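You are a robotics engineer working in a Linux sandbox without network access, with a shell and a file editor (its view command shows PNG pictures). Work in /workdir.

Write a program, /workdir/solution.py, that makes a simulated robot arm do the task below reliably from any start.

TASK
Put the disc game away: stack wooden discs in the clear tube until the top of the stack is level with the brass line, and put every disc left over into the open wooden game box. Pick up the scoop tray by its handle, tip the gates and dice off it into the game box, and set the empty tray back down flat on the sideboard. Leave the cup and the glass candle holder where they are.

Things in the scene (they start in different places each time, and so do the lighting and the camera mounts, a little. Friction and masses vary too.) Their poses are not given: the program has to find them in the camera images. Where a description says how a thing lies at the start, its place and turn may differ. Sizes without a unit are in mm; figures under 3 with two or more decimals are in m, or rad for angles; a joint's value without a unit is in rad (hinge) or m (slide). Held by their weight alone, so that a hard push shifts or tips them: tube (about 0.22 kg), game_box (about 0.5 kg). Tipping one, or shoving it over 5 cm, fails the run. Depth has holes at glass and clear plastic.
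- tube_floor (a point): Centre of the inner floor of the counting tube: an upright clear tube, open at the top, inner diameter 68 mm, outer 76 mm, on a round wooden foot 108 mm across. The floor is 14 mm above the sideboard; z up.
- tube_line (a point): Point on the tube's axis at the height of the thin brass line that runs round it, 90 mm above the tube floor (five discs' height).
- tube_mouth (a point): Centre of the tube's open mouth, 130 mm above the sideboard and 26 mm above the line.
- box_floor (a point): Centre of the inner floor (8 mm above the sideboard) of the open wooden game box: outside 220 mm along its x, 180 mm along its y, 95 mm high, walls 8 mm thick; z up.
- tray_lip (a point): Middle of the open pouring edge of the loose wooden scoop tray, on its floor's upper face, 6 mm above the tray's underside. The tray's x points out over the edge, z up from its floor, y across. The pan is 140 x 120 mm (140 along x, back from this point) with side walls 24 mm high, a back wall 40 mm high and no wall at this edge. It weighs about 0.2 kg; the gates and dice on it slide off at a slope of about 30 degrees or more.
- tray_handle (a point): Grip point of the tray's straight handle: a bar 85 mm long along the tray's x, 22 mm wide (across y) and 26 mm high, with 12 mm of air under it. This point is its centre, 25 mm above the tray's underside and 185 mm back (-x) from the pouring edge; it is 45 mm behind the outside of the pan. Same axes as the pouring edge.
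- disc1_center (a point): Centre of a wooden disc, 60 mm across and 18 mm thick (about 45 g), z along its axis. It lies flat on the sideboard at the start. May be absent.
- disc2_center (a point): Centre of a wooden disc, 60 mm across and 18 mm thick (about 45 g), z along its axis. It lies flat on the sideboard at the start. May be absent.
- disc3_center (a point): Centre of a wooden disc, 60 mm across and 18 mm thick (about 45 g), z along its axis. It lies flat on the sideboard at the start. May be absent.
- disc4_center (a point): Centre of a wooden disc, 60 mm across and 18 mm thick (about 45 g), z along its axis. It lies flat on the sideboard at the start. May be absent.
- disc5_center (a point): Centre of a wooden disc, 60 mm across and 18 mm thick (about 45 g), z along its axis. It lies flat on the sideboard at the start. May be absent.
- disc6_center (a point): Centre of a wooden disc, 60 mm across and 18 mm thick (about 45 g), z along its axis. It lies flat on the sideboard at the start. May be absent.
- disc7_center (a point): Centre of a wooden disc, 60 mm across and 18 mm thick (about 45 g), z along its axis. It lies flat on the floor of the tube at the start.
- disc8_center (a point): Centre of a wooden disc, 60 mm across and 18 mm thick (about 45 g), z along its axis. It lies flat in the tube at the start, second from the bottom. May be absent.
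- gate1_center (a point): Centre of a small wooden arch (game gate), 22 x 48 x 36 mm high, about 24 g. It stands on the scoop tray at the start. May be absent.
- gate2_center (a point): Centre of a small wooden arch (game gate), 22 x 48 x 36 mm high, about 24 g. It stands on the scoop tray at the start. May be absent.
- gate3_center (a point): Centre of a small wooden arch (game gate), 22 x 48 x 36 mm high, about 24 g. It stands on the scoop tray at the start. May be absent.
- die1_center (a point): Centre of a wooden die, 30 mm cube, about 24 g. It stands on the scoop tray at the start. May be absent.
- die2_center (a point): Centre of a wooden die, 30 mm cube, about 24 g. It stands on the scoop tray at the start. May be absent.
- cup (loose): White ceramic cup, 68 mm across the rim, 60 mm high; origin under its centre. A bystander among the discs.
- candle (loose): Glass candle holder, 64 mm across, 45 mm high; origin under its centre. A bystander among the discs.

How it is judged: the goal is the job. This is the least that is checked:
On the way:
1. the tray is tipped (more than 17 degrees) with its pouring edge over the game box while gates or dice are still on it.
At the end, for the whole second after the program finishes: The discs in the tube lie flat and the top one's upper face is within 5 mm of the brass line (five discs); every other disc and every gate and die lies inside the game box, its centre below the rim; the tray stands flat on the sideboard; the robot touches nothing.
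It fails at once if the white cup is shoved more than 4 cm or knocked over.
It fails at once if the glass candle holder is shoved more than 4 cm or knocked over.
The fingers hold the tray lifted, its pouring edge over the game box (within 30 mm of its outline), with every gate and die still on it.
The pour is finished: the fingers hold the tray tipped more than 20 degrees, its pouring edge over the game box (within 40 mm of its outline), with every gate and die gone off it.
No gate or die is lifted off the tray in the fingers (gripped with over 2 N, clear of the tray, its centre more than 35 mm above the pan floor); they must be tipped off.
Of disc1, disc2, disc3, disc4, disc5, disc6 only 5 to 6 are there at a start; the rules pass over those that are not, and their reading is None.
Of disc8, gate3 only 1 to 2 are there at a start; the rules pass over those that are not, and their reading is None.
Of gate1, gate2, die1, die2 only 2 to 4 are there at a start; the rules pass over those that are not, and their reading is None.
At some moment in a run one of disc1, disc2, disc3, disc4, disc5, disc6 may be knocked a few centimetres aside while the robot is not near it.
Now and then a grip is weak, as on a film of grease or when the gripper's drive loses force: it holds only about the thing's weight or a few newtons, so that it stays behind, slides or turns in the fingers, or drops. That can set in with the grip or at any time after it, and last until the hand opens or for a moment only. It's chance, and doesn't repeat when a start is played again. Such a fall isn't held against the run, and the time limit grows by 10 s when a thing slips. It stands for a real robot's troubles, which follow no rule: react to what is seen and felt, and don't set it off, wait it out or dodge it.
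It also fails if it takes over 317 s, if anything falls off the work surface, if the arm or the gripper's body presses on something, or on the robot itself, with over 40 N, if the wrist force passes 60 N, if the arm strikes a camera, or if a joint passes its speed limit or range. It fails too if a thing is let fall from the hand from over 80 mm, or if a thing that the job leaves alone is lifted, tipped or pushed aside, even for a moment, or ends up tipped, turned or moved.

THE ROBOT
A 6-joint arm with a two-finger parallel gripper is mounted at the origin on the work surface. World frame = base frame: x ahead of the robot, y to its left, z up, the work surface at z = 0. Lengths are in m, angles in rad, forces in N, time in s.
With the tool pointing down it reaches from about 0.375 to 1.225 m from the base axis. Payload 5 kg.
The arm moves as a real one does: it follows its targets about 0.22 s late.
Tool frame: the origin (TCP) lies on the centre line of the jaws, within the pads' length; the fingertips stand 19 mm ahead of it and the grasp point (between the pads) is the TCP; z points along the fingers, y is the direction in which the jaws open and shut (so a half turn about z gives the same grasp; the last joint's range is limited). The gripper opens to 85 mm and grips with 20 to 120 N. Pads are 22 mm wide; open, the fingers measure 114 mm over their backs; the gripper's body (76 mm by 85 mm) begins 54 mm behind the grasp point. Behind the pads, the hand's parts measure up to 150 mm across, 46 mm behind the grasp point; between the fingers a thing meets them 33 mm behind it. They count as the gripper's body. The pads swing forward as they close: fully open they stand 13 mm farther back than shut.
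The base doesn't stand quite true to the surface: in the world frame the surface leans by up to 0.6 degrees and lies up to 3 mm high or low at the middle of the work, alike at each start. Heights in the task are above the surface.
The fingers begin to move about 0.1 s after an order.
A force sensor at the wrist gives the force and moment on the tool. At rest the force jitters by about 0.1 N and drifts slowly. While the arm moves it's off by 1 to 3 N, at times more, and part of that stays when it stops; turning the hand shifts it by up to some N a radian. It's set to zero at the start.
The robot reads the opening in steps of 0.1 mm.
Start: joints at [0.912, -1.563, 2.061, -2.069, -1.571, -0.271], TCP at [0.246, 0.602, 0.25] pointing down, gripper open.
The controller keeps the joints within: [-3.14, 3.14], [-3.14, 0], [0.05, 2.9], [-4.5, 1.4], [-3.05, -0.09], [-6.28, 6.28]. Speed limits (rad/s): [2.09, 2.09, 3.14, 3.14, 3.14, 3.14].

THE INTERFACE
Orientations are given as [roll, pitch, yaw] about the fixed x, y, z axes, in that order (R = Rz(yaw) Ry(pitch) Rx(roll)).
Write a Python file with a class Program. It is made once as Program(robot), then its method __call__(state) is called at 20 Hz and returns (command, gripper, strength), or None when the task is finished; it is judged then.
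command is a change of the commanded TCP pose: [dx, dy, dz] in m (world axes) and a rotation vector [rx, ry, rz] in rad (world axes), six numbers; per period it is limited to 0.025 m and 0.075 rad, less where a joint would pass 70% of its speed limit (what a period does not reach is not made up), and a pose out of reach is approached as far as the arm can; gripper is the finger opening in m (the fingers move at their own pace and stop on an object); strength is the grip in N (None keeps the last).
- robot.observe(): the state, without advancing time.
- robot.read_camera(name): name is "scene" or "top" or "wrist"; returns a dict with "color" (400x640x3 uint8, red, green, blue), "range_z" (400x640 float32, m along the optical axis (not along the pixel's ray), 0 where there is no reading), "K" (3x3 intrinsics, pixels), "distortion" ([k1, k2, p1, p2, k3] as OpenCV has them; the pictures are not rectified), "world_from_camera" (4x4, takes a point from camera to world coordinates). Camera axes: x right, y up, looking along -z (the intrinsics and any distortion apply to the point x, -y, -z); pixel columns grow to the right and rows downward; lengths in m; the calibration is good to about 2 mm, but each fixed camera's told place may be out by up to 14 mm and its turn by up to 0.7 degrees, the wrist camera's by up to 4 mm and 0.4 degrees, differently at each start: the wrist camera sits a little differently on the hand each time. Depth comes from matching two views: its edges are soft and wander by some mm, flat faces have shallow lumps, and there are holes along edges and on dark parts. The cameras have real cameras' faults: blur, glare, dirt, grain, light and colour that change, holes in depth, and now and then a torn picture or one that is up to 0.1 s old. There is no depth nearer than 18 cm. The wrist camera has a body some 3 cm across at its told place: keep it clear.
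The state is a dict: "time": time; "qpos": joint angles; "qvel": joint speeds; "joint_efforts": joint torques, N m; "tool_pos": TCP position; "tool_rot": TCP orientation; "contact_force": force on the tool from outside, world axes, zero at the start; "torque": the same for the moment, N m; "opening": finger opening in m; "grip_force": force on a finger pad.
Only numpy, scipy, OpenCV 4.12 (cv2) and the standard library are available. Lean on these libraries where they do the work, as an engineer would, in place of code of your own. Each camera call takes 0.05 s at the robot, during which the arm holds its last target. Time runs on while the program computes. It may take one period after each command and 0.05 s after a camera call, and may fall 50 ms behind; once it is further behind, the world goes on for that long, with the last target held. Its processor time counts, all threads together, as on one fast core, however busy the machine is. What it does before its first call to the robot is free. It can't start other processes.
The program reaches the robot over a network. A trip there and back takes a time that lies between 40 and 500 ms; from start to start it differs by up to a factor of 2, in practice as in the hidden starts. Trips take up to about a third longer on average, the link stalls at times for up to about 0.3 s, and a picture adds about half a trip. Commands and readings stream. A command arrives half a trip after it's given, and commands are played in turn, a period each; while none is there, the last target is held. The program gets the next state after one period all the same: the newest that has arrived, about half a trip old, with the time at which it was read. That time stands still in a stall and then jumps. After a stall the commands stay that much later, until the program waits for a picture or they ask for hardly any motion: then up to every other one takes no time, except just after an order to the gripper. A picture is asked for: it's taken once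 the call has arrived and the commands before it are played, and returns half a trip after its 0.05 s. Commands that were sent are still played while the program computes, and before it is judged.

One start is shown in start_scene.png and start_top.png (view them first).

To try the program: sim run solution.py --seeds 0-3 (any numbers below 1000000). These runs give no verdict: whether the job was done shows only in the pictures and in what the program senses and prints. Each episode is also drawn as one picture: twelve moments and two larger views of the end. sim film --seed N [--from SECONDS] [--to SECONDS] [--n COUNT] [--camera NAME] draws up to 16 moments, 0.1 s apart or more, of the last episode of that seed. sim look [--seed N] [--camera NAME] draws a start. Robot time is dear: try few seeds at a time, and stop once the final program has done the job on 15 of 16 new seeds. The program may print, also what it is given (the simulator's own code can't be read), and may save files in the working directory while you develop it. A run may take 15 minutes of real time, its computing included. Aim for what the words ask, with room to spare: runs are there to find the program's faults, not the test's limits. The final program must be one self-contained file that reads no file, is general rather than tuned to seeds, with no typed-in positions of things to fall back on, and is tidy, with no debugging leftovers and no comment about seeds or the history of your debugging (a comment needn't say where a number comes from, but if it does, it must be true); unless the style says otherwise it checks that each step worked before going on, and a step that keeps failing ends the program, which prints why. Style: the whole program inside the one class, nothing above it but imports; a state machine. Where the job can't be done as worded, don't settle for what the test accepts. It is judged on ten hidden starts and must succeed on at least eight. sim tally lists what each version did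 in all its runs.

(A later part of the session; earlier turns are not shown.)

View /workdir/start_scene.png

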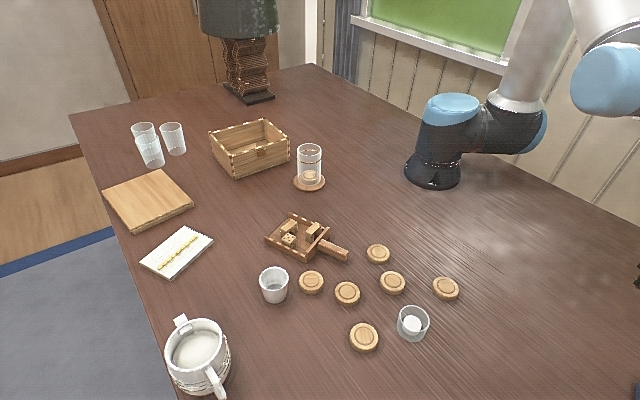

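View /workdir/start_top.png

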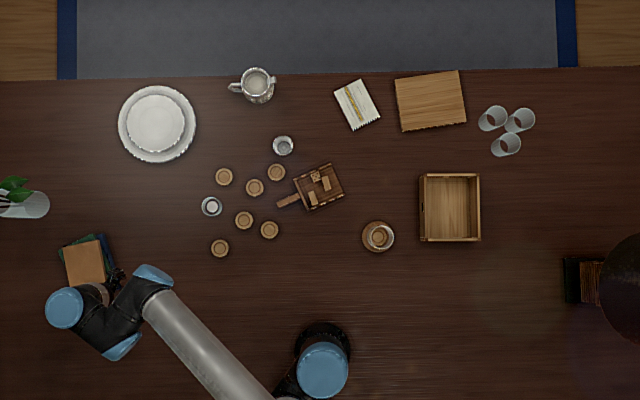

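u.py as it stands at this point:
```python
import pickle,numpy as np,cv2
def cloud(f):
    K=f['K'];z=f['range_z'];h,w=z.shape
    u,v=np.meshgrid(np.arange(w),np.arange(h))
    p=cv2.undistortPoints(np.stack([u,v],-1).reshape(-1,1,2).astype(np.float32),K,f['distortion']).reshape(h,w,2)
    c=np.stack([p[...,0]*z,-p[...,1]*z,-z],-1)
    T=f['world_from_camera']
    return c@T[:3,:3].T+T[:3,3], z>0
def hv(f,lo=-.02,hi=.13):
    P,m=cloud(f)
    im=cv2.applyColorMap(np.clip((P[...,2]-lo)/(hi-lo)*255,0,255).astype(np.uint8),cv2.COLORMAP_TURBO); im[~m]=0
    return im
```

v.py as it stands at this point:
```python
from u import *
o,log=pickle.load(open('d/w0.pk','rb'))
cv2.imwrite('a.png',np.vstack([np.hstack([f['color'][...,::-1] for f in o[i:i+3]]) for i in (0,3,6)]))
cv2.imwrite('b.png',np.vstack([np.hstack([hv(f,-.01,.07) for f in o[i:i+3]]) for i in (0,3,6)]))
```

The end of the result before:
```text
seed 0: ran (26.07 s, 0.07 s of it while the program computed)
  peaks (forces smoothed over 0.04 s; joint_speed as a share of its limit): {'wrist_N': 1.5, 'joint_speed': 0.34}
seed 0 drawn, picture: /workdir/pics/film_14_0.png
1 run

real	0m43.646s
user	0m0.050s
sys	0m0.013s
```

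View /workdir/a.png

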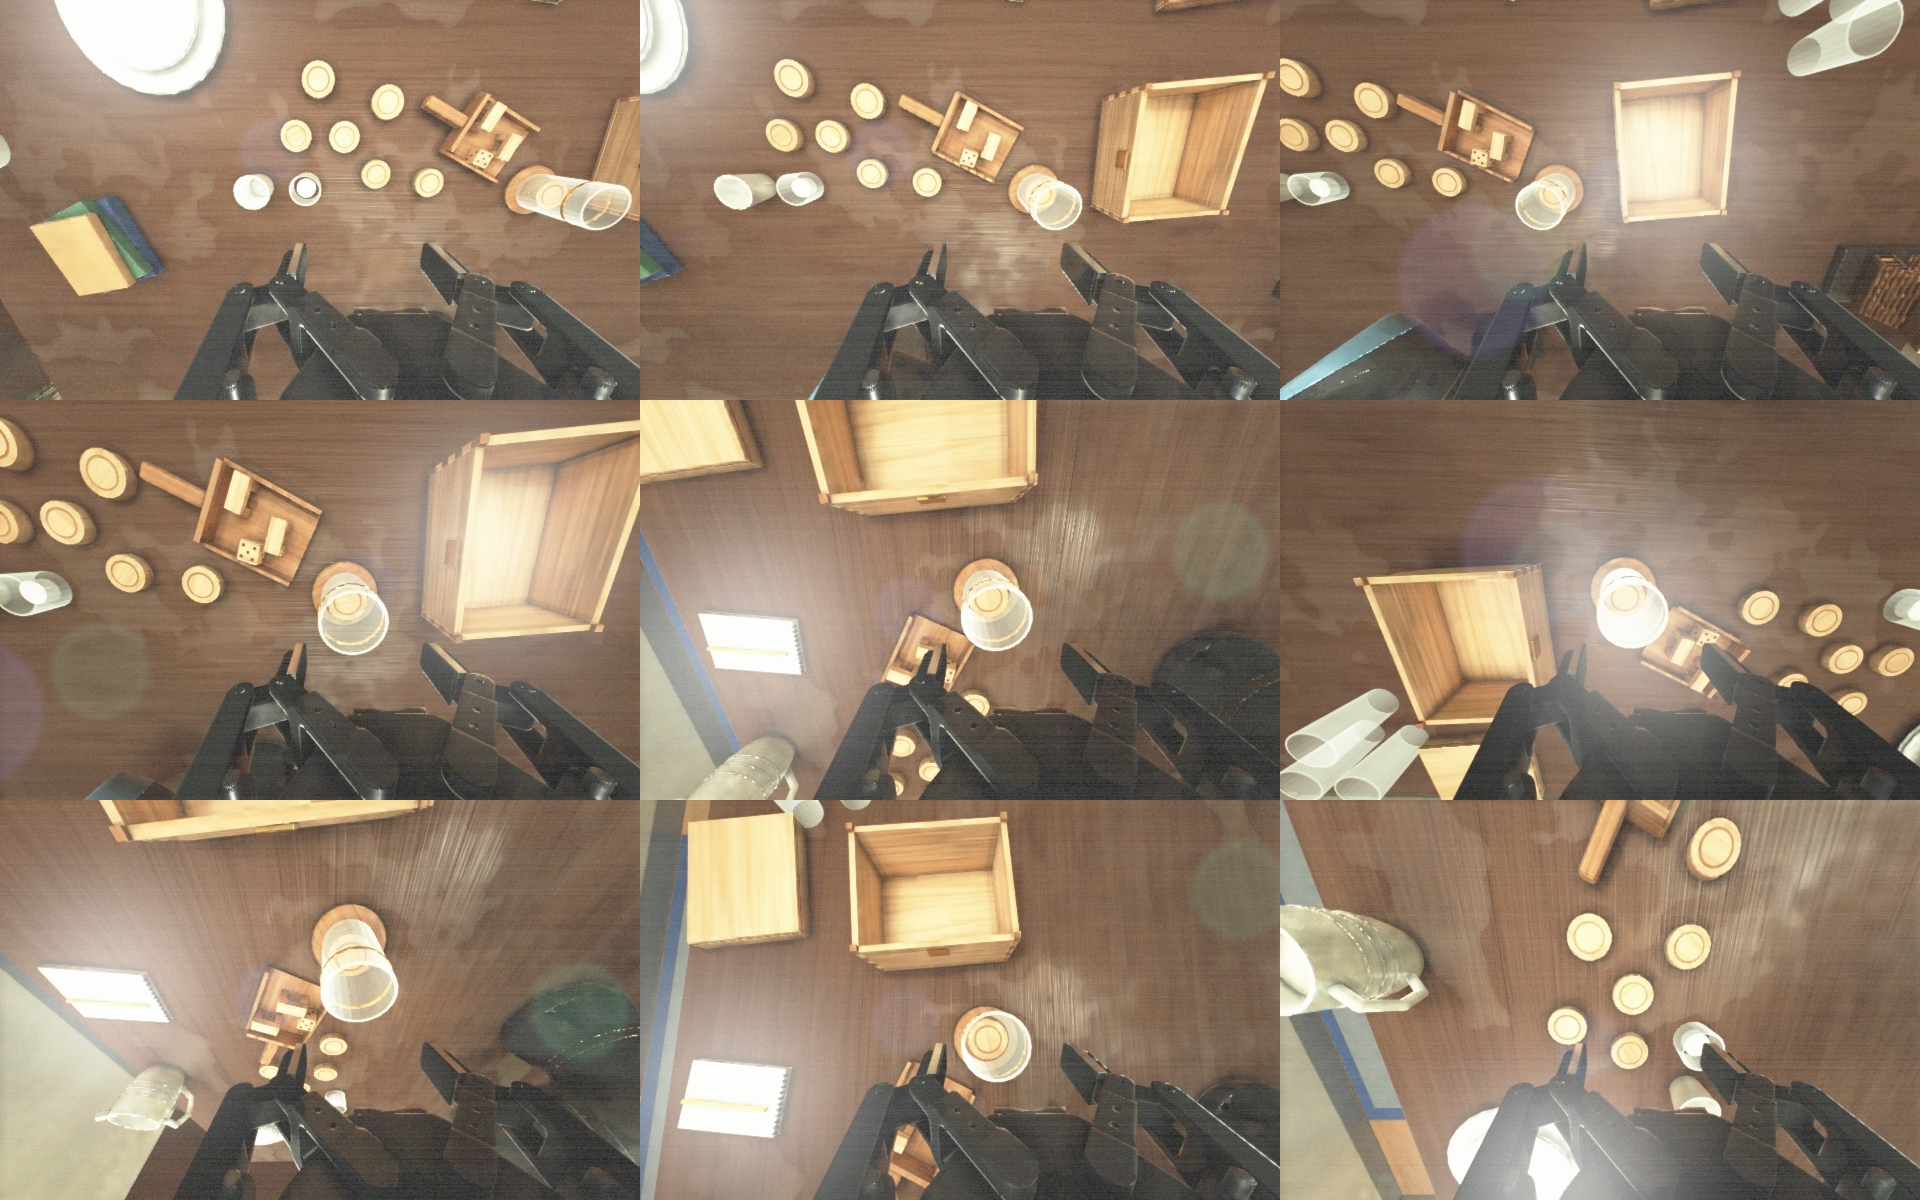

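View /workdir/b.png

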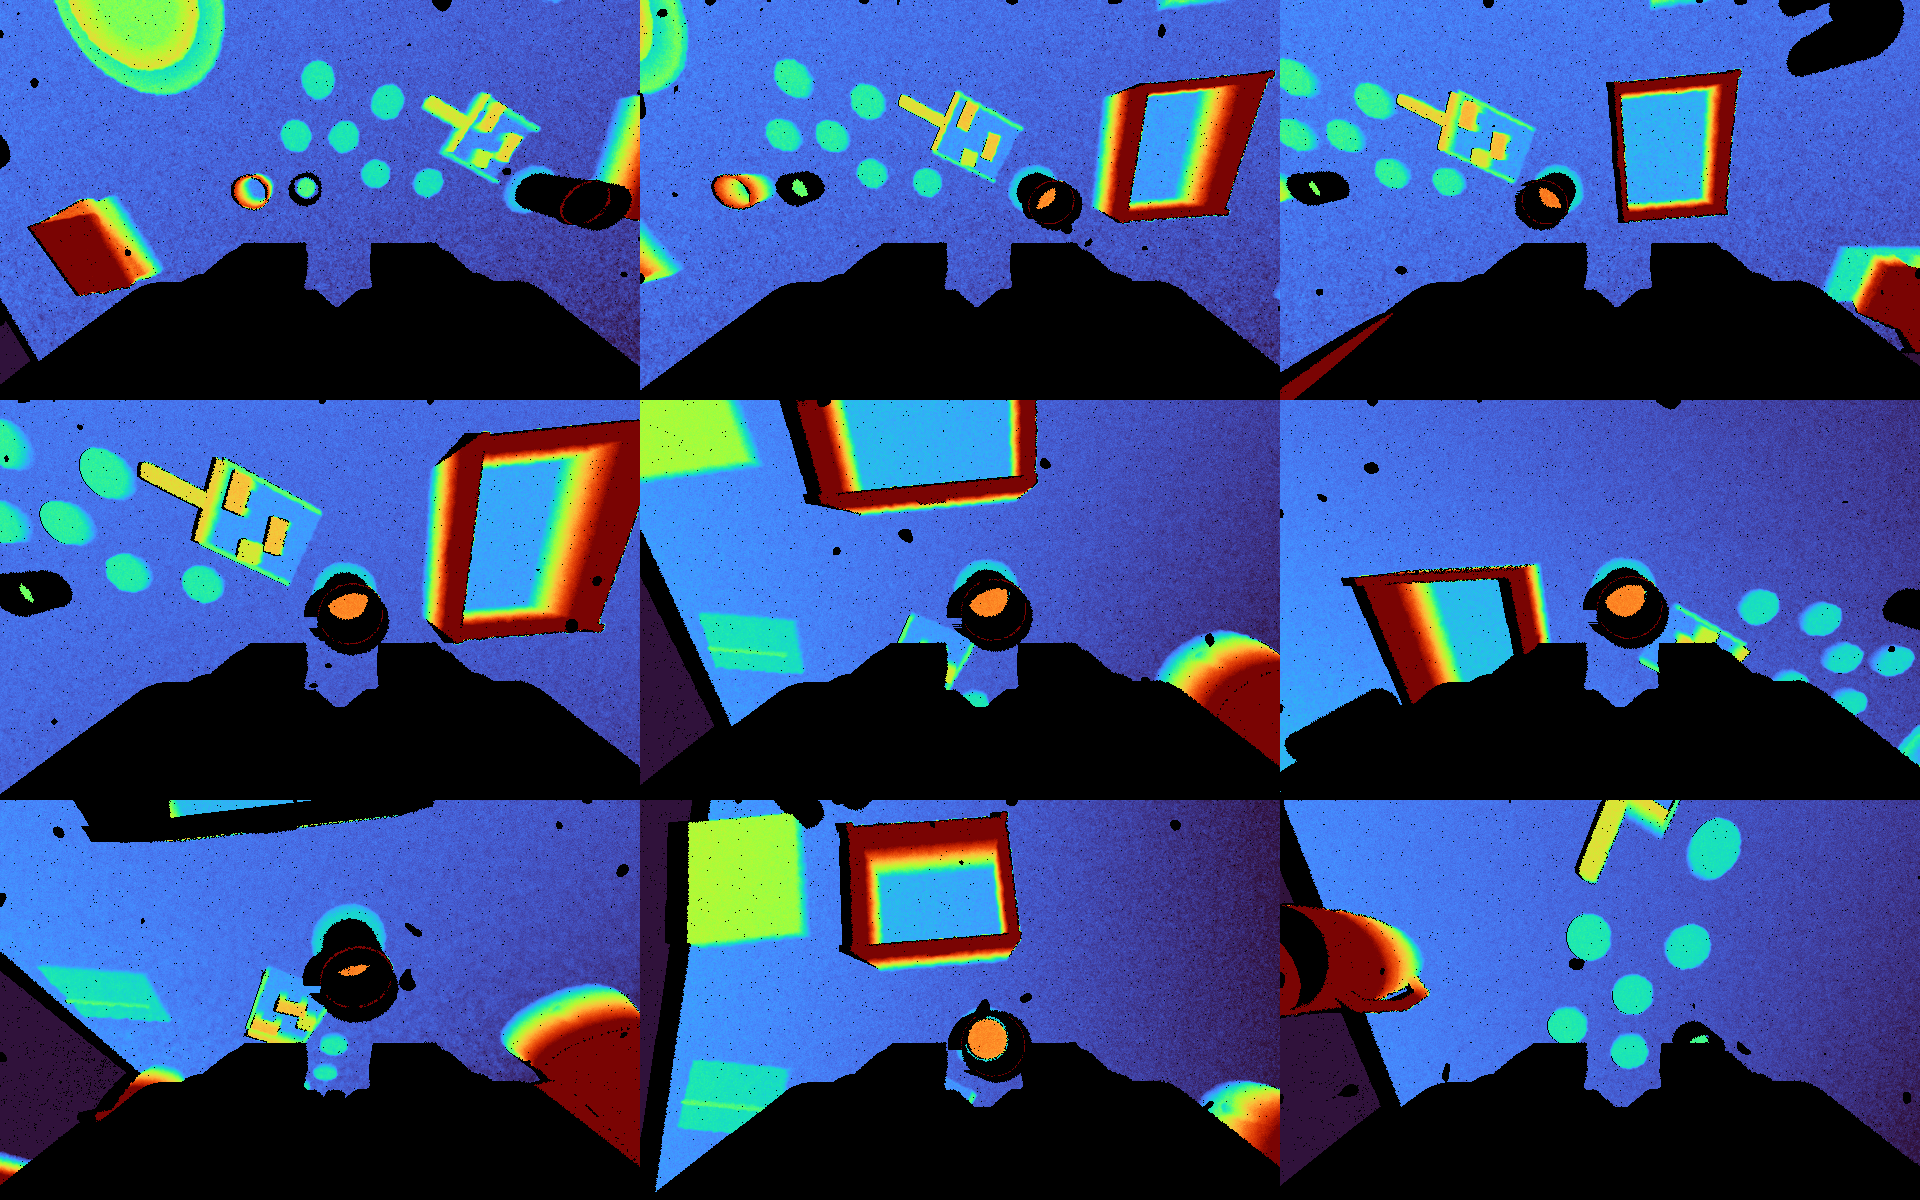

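```bash
cd /workdir; cat > v.py <<'E'
from u import *
o,log=pickle.load(open('d/w0.pk','rb'))
res=[]
for f in o:
    P,m=cloud(f)
    s=m&(abs(P[...,2])<.008)
    for it in range(4):
        A=np.c_[P[s][:,0]-.4,P[s][:,1],np.ones(s.sum())];c=np.linalg.lstsq(A,P[s][:,2],rcond=None)[0]
        r=P[...,2]-(c[0]*(P[...,0]-.4)+c[1]*P[...,1]+c[2]); s=m&(abs(r)<.003)
    ring=m&(abs(r-.104)<.006)&(np.hypot(P[...,0]-.435,P[...,1]+.165)<.06)
    q=P[ring]; txt=''
    if len(q)>10:
        x=np.linalg.lstsq(np.c_[2*q[:,:2],np.ones(len(q))],(q[:,:2]**2).sum(1),rcond=None)[0]
        rr=np.hypot(*(q[:,:2]-x[:2]).T)
        txt='ring n%d c %s r %.1f sd %.1f z %.1f sd %.1f'%(len(q),(x[:2]*1e3).round(1),rr.mean()*1e3,rr.std()*1e3,r[ring].mean()*1e3,r[ring].std()*1e3)
    d=m&(abs(r-.018)<.004)&(np.hypot(P[...,0]-.55,P[...,1]-.25)<.15)
    print((c*1e3).round(2),'sd %.2f'%(r[s].std()*1e3),'disc %.1f'%(np.median(r[d])*1e3),txt)
    im=cv2.applyColorMap(np.clip(cv2.GaussianBlur(np.where(s,r,0),(0,0),2)/.002*127+127,0,255).astype('u1'),cv2.COLORMAP_JET);im[~s]=0;res.append(im)
cv2.imwrite('b.png',np.vstack([np.hstack(res[i:i+3]) for i in (0,3,6)]))
z=lambda im:cv2.resize(im[130:290,270:430],None,fx=4,fy=4,interpolation=cv2.INTER_NEAREST)
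cv2.imwrite('a.png',np.vstack([np.hstack([z(o[i]['color'][...,::-1]) for i in (3,5,7)]),np.hstack([z(hv(o[i],-.01,.14)) for i in (3,5,7)])]))
E
python3 v.py
```

View /workdir/a.png

View /workdir/b.png

```text
[ 4.87  3.51 -2.98] sd 1.14 disc 18.2 ring n202 c [ 427.2 -164.2] r 38.5 sd 1.3 z 104.2 sd 1.5
[ 5.15  3.12 -1.  ] sd 1.14 disc 18.1 ring n94 c [ 429.3 -165.2] r 38.2 sd 0.6 z 104.5 sd 1.5
[5.29 2.69 0.48] sd 1.13 disc 18.2 ring n83 c [ 430.5 -166.6] r 38.3 sd 0.5 z 104.6 sd 1.5
[ 5.17  2.93 -0.42] sd 0.91 disc 18.1 ring n135 c [ 429.9 -166.2] r 38.2 sd 0.5 z 104.8 sd 1.4
[12.9  -1.42 -1.41] sd 0.90 disc nan ring n133 c [ 430.5 -164.7] r 38.2 sd 0.4 z 104.4 sd 1.4
[ 8.79 -9.1  -2.56] sd 0.91 disc 18.0 ring n138 c [ 431.9 -165.3] r 38.1 sd 0.4 z 104.8 sd 1.2
[10.77 -1.36 -0.96] sd 0.90 disc 17.6 ring n236 c [ 430.2 -165.6] r 38.4 sd 0.5 z 104.6 sd 1.3
[14.13 -1.34 -2.14] sd 0.91 disc nan ring n76 c [ 430.6 -163.7] r 38.1 sd 0.3 z 104.8 sd 1.4
[12.64 -0.76 -3.08] sd 0.85 disc 18.2 
[12.63 -0.8  -3.07] sd 0.85 disc 18.2 
numpy/_core/fromnumeric.py:3860: RuntimeWarning: Mean of empty slice.
  return _methods._mean(a, axis=axis, dtype=dtype,
numpy/_core/_methods.py:144: RuntimeWarning: invalid value encountered in scalar divide
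  ret = ret.dtype.type(ret / rcount)
```

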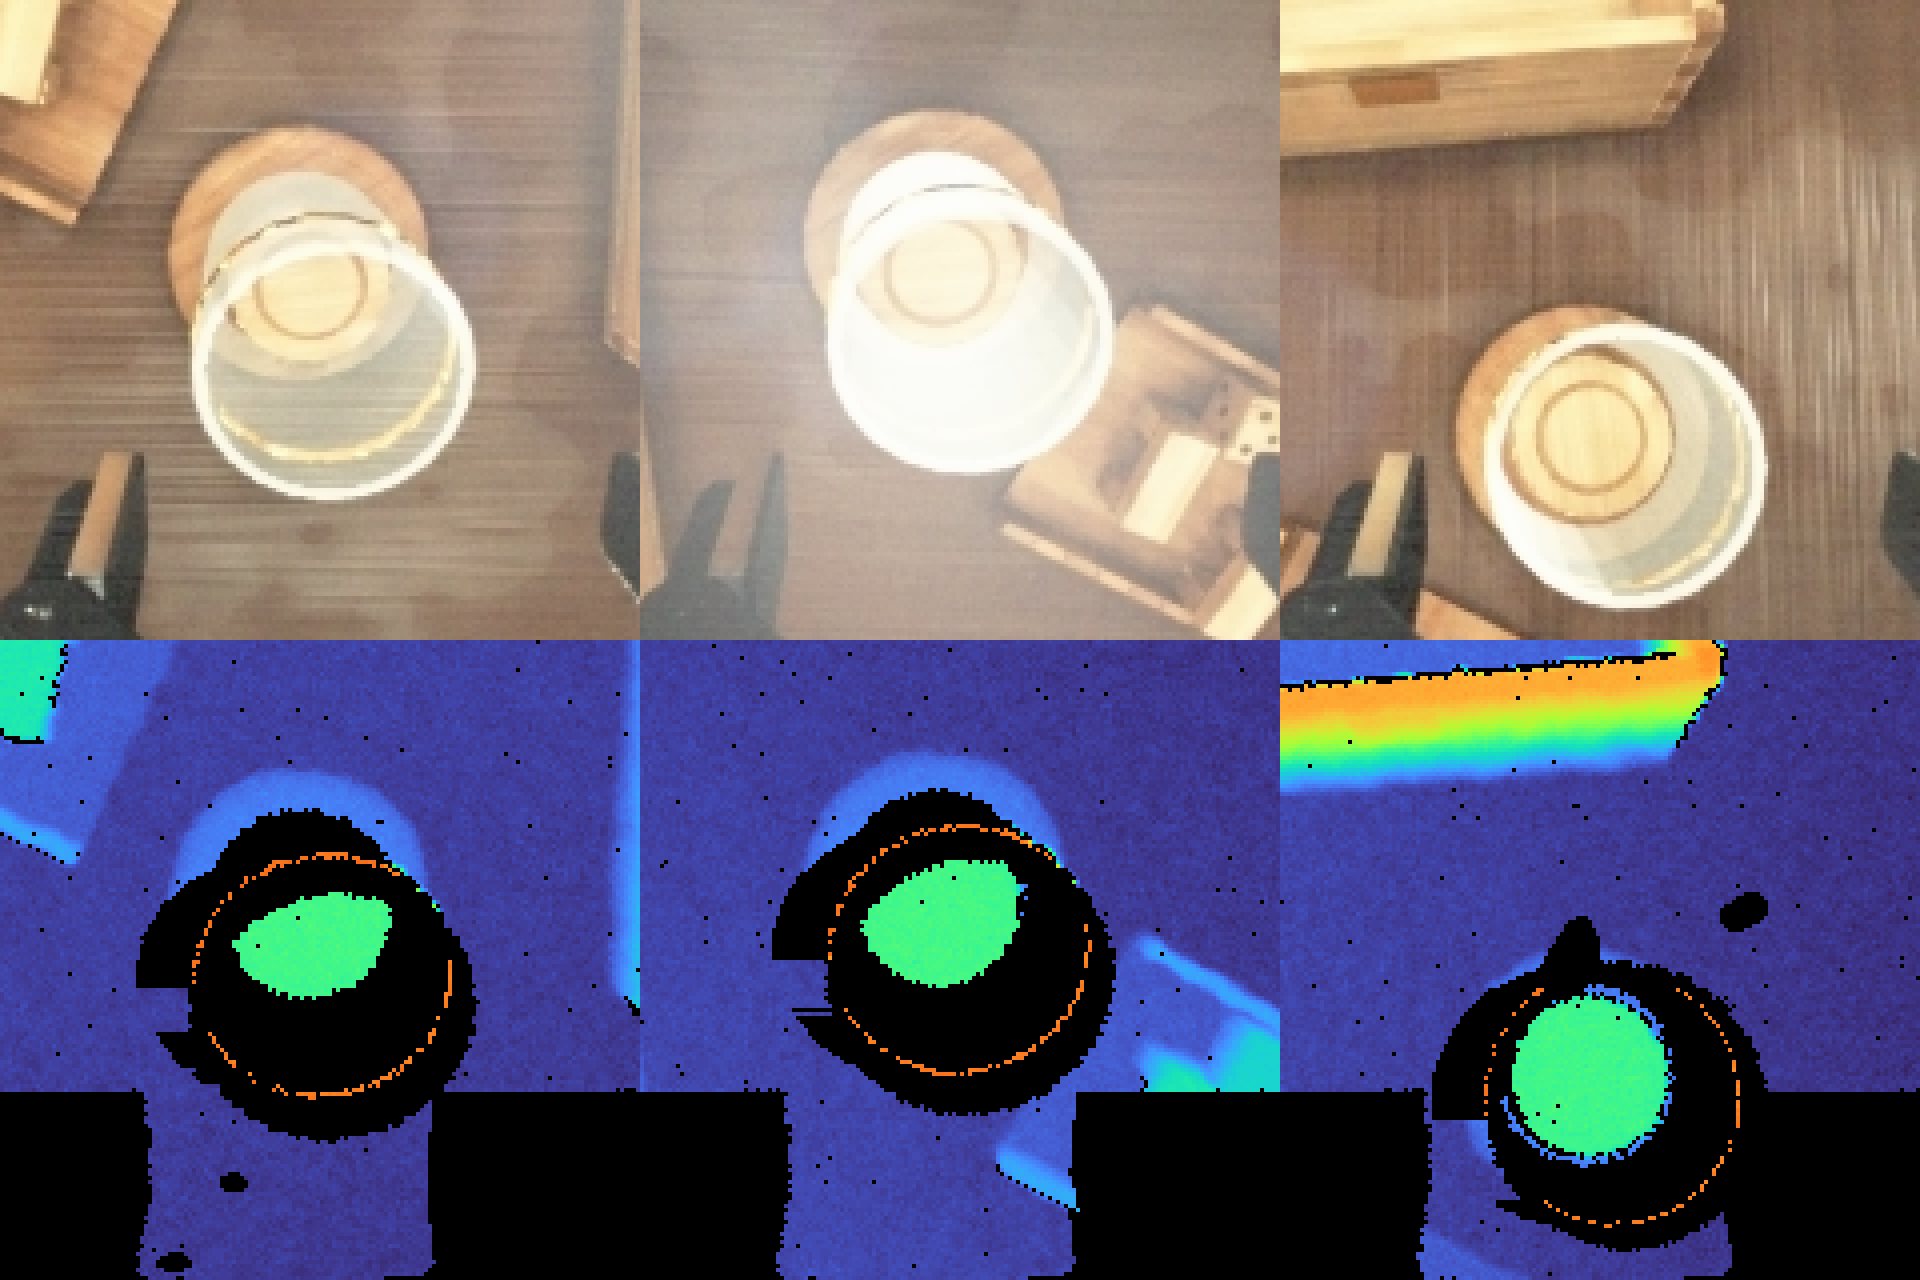

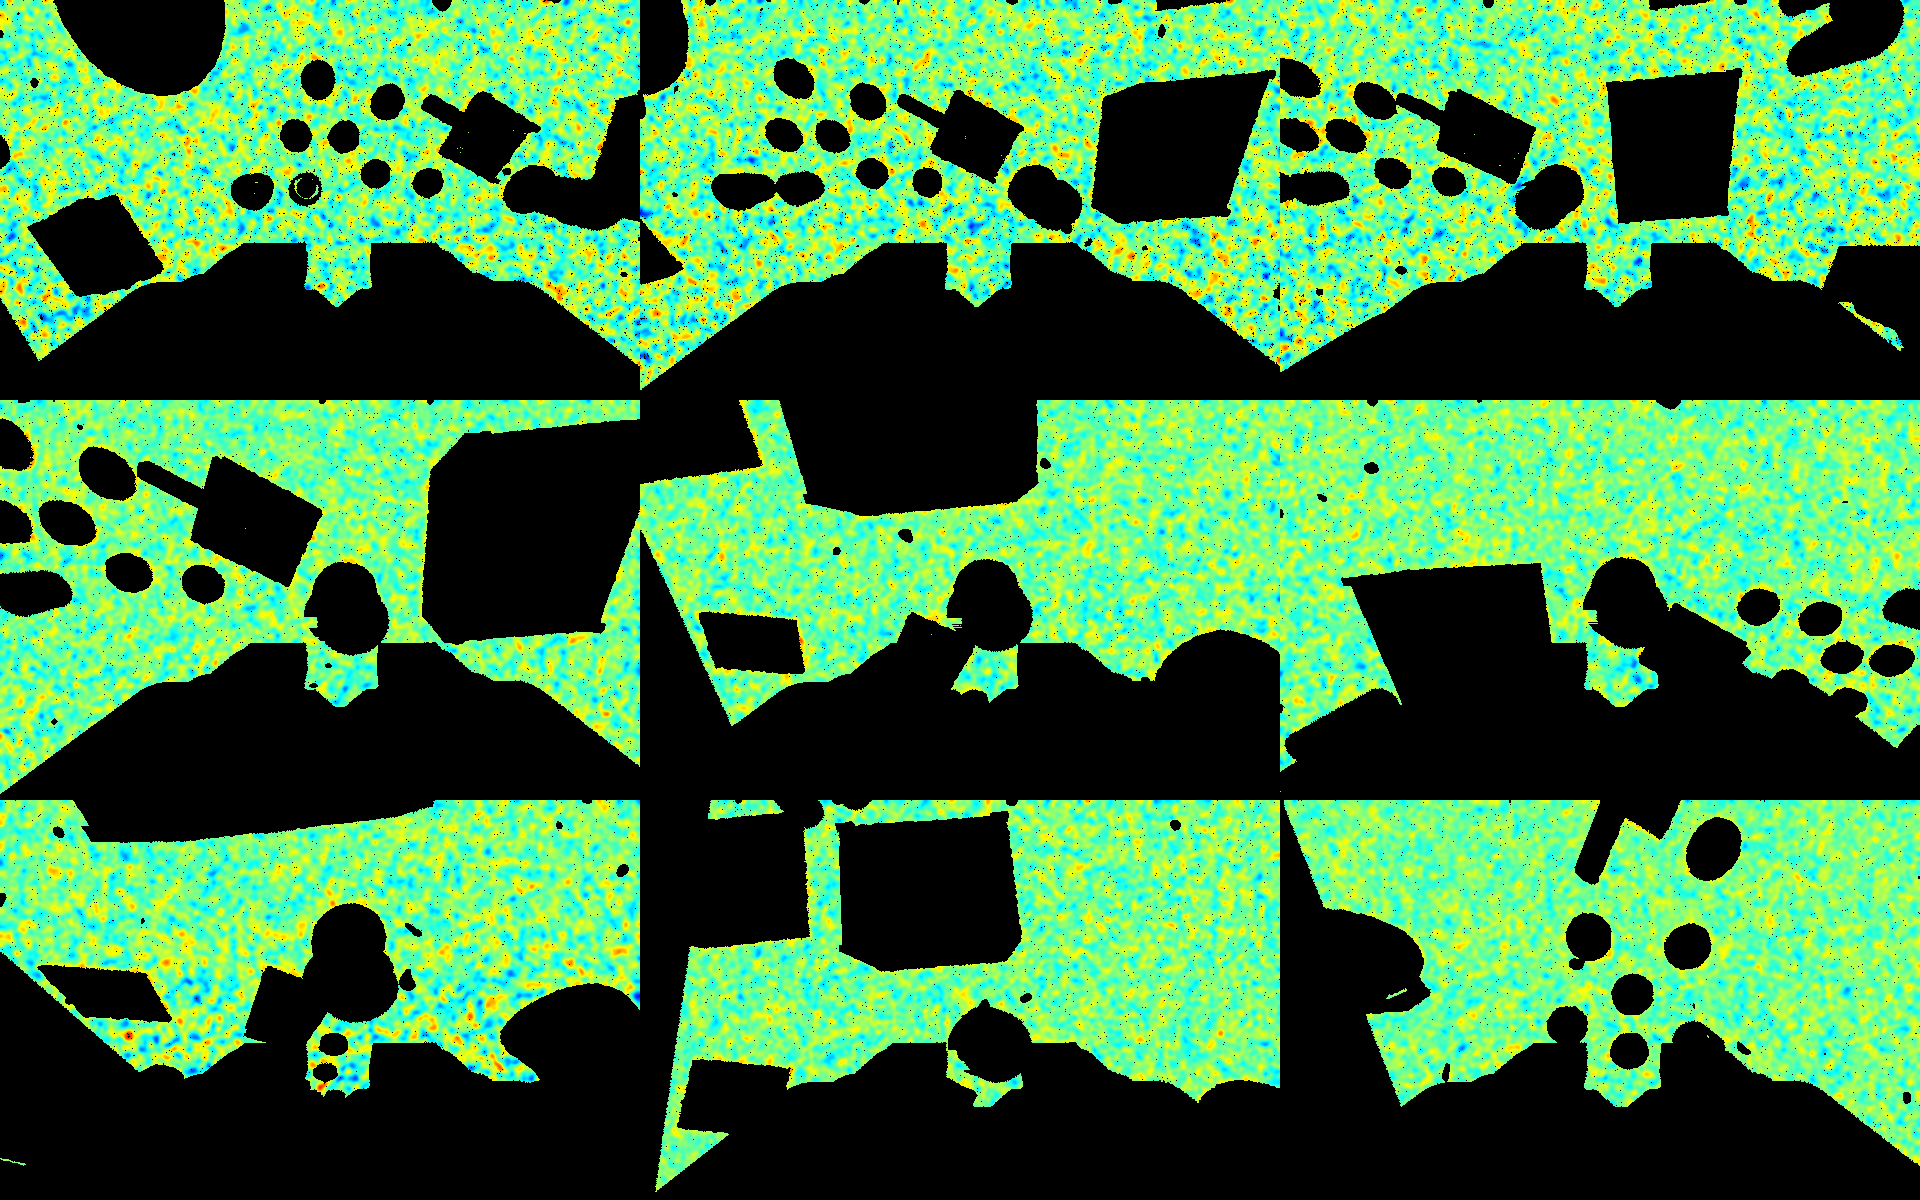

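```bash
cd /workdir; cat > v.py <<'E'
from u import *
from scipy.spatial.transform import Rotation as Rot
from scipy.optimize import least_squares
o,log=pickle.load(open('d/w0.pk','rb'))
V=[]
for f in o[:8]:
    P,m=cloud(f)
    s=m&(abs(P[...,2])<.008)
    for it in range(4):
        A=np.c_[P[s][:,0]-.4,P[s][:,1],np.ones(s.sum())];c=np.linalg.lstsq(A,P[s][:,2],rcond=None)[0]
        r=P[...,2]-(c[0]*(P[...,0]-.4)+c[1]*P[...,1]+c[2]); s=m&(abs(r)<.003)
    ring=m&(abs(r-.104)<.006)&(np.hypot(P[...,0]-.435,P[...,1]+.165)<.06)
    T=f['world_from_camera'];loc=lambda q:(q-T[:3,3])@T[:3,:3]
    q=P[s][::s.sum()//300].copy();q[:,2]=c[0]*(q[:,0]-.4)+c[1]*q[:,1]+c[2]
    V.append((T,loc(q),loc(P[ring])))
    Rt=Rot.from_euler('xyz',f['st']['tool_rot']).as_matrix()
    print((Rt.T@(T[:3,3]-f['st']['tool_pos'])*1e3).round(2),Rot.from_matrix(Rt.T@T[:3,:3]).as_euler('xyz').round(4))
def res(x,V,free):
    x=x.copy();x[11:14]*=free
    R=Rot.from_rotvec(x[:3]).as_matrix();out=[]
    for T,a,b in V:
        w=lambda q:((q*[1+x[12],1+x[12],1]*(1+x[11]+x[13]*-q[:,2:]))@R.T+x[3:6])@T[:3,:3].T+T[:3,3]
        h=lambda q:q[:,2]-(x[6]*(q[:,0]-.4)+x[7]*q[:,1]+x[8])
        out+=[h(w(a)),np.hypot(*(w(b)[:,:2]-x[9:11]).T)-.0383]
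    return np.concatenate(out)*1e3
for idx in (range(8),[0,2,3,5,6,7],[0,1,2,4,6,7]):
  for free in ([0,0,0],[1,0,0],[1,1,0],[1,1,1]):
    x=np.zeros(14);x[9:11]=.43,-.165
    r=least_squares(res,x,args=([V[i] for i in idx],np.array(free)))
    print(free,(r.x*1e3).round(1),np.sqrt((r.fun**2).mean()).round(3))
E
python3 v.py
```

```text
[  76.92  -24.59 -124.11] [ 2.8385e+00 -3.0000e-04  1.5720e+00]
[  76.95  -24.59 -124.13] [ 2.8385e+00 -3.0000e-04  1.5721e+00]
[  76.96  -24.61 -124.1 ] [ 2.8385e+00 -3.0000e-04  1.5721e+00]
[  76.97  -24.48 -124.18] [ 2.8385e+00 -3.0000e-04  1.5721e+00]
[  76.94  -24.55 -124.08] [ 2.8385e+00 -3.0000e-04  1.5720e+00]
[  76.95  -24.56 -124.12] [ 2.8385e+00 -4.0000e-04  1.5720e+00]
[  76.96  -24.52 -124.1 ] [ 2.8385e+00 -3.0000e-04  1.5722e+00]
[  76.99  -24.55 -124.07] [ 2.8383e+00 -3.0000e-04  1.5721e+00]
[0, 0, 0] [   1.7   -7.4    3.2   -2.     1.2   -2.2    6.9   -3.    -3.8  430.9
 -165.6    0.     0.     0. ] 0.481
[1, 0, 0] [   1.6   -7.5    3.2   -2.3    1.4   -1.5    6.7   -3.2   -4.3  430.9
 -165.9    2.8    0.     0. ] 0.433
[1, 1, 0] [   2.2   -7.4    3.1   -2.3    1.2   -2.     6.7   -3.1   -4.1  431.
 -165.8    0.9    2.3    0. ] 0.423
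[1, 1, 1] [   2.2   -7.4    3.1   -2.3    1.2   -2.3    6.7   -3.1   -3.9  431.
 -165.8   -2.1    3.9    4.1] 0.422
[0, 0, 0] [   1.7   -7.4    3.2   -1.9    1.3   -2.2    6.9   -3.    -3.9  430.9
 -165.6    0.     0.     0. ] 0.526
[1, 0, 0] [   1.7   -7.5    3.2   -2.3    1.4   -1.5    6.7   -3.2   -4.4  430.9
 -165.9    2.9    0.     0. ] 0.467
[1, 1, 0] [   2.2   -7.4    3.2   -2.3    1.2   -2.     6.7   -3.1   -4.1  430.9
 -165.9    1.     2.3    0. ] 0.457
[1, 1, 1] [   2.2   -7.4    3.1   -2.3    1.2   -2.4    6.7   -3.1   -3.9  430.9
 -165.9   -2.6    4.2    5. ] 0.457
[0, 0, 0] [   1.7   -7.4    3.2   -1.9    1.2   -2.2    6.8   -3.    -3.8  430.8
 -165.5    0.     0.     0. ] 0.531
[1, 0, 0] [   1.5   -7.7    3.1   -2.4    1.6   -1.5    6.5   -3.4   -4.5  431.
 -166.     3.2    0.     0. ] 0.472
[1, 1, 0] [   2.1   -7.6    3.1   -2.5    1.4   -2.     6.5   -3.2   -4.2  431.1
 -165.9    1.2    2.3    0. ] 0.462
[1, 1, 1] [   2.    -7.6    3.1   -2.5    1.3   -2.7    6.6   -3.2   -4.   431.1
 -165.9   -4.3    5.3    7.6] 0.462
```

```bash
cd /workdir; cat > v.py <<'E'
from u import *
o,log=pickle.load(open('d/w0.pk','rb'))
ims=[]
for i in (3,1):
    f=o[i];P,m=cloud(f);s=m&(abs(P[...,2])<.008)
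    for it in range(4):
        A=np.c_[P[s][:,:2],np.ones(s.sum())];c=np.linalg.lstsq(A,P[s][:,2],rcond=None)[0]
        r=P[...,2]-(c[0]*P[...,0]+c[1]*P[...,1]+c[2]); s=m&(abs(r)<.003)
    q=np.c_[P[m][:,:2],r[m]]
    h=q[(abs(q[:,2]-.038)<.004)&(np.hypot(q[:,0]-.595,q[:,1]-.07)<.04)]
    c0=h[:,:2].mean(0);d=np.linalg.svd(h[:,:2]-c0,full_matrices=0)[2][0];d*=-np.sign(d[1])
    l=np.c_[(q[:,:2]-c0)@d,(q[:,:2]-c0)@[-d[1],d[0]],q[:,2]];l=l[(l[:,0]>-.06)&(l[:,0]<.2)&(abs(l[:,1])<.08)&(l[:,2]<.06)]
    im=np.zeros((900,1040,3),'u1')
    col=cv2.applyColorMap(np.clip(l[:,2]/.05*255,0,255).astype('u1'),cv2.COLORMAP_TURBO)[:,0]
    for p,k in zip(l,col):
        cv2.circle(im,(int((p[0]+.06)*4000),int((.08-p[1])*4000)),2,k.tolist(),-1)
        cv2.circle(im,(int((p[0]+.06)*4000),int(880-p[2]*4000)),1,k.tolist(),-1)
    im[:,::80]=90; im[::40]=90
    ims.append(im)
cv2.imwrite('a.png',np.hstack(ims))
E
python3 v.py
cat base.txt > e2.py; cat >> e2.py <<'E'
class Program(Base):
    def main(s):
        s.open=.06
        yield from s.move((.40,.25,.2),s.down(0));yield from s.move((.40,.0,.18),s.down(0)); yield from s.move((.40,.0,.0145),s.down(0)); yield from s.wait(1)
        f0=s.st['contact_force'].copy()
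        for i in range(30):
            print('%.2f cmd %.4f z %.4f'%(s.st['time'],s.p[2],s.st['tool_pos'][2]),(s.st['contact_force']-f0).round(1),s.st['opening'])
            if s.st['contact_force'][2]-f0[2]>2: break
            yield s.step(s.p-[0,0,.00025],s.R)
            yield from s.wait(.7)
E
sim run e2.py --seeds 0
```

View /workdir/a.png

```text
seed 0: ran (18.51 s)
  peaks (forces smoothed over 0.04 s; joint_speed as a share of its limit): {'wrist_N': 5.5, 'joint_speed': 0.35}
  printed:
    5.03 cmd 0.0145 z 0.0145 [0. 0. 0.] 0.060008
    5.76 cmd 0.0143 z 0.0143 [ 0.1 -0.1 -0. ] 0.060008
    6.52 cmd 0.0140 z 0.0140 [ 0.  -0.   0.1] 0.060008
    7.27 cmd 0.0138 z 0.0138 [-0.3  0.1 -0. ] 0.060008
    8.04 cmd 0.0135 z 0.0135 [-0.1  0.2  0. ] 0.060008
    8.78 cmd 0.0133 z 0.0133 [ 0.4  0.  -0. ] 0.060008
    9.53 cmd 0.0130 z 0.0130 [ 0.2 -0.  -0.1] 0.060008
    10.29 cmd 0.0128 z 0.0128 [ 0.1 -0.2  0.1] 0.060008
    11.04 cmd 0.0125 z 0.0125 [0.  0.1 0.2] 0.060008
    11.77 cmd 0.0123 z 0.0123 [ 0.1 -0.1  0.1] 0.060008
    12.54 cmd 0.0120 z 0.0120 [ 0.1 -0.   0.1] 0.060008
    13.28 cmd 0.0118 z 0.0118 [ 0.1  0.  -0. ] 0.060008
    14.03 cmd 0.0115 z 0.0115 [-0.   0.2  0.3] 0.060008
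    14.77 cmd 0.0113 z 0.0113 [ 0.3 -0.   0.1] 0.060008
    15.53 cmd 0.0110 z 0.0110 [-0.  -0.1  0.1] 0.060008
    16.27 cmd 0.0108 z 0.0108 [ 0.  -0.   0.3] 0.060008
    17.04 cmd 0.0105 z 0.0106 [-2.3  0.7  5.1] 0.060008
seed 0 drawn, picture: /workdir/pics/film_15_0.png
1 run
```

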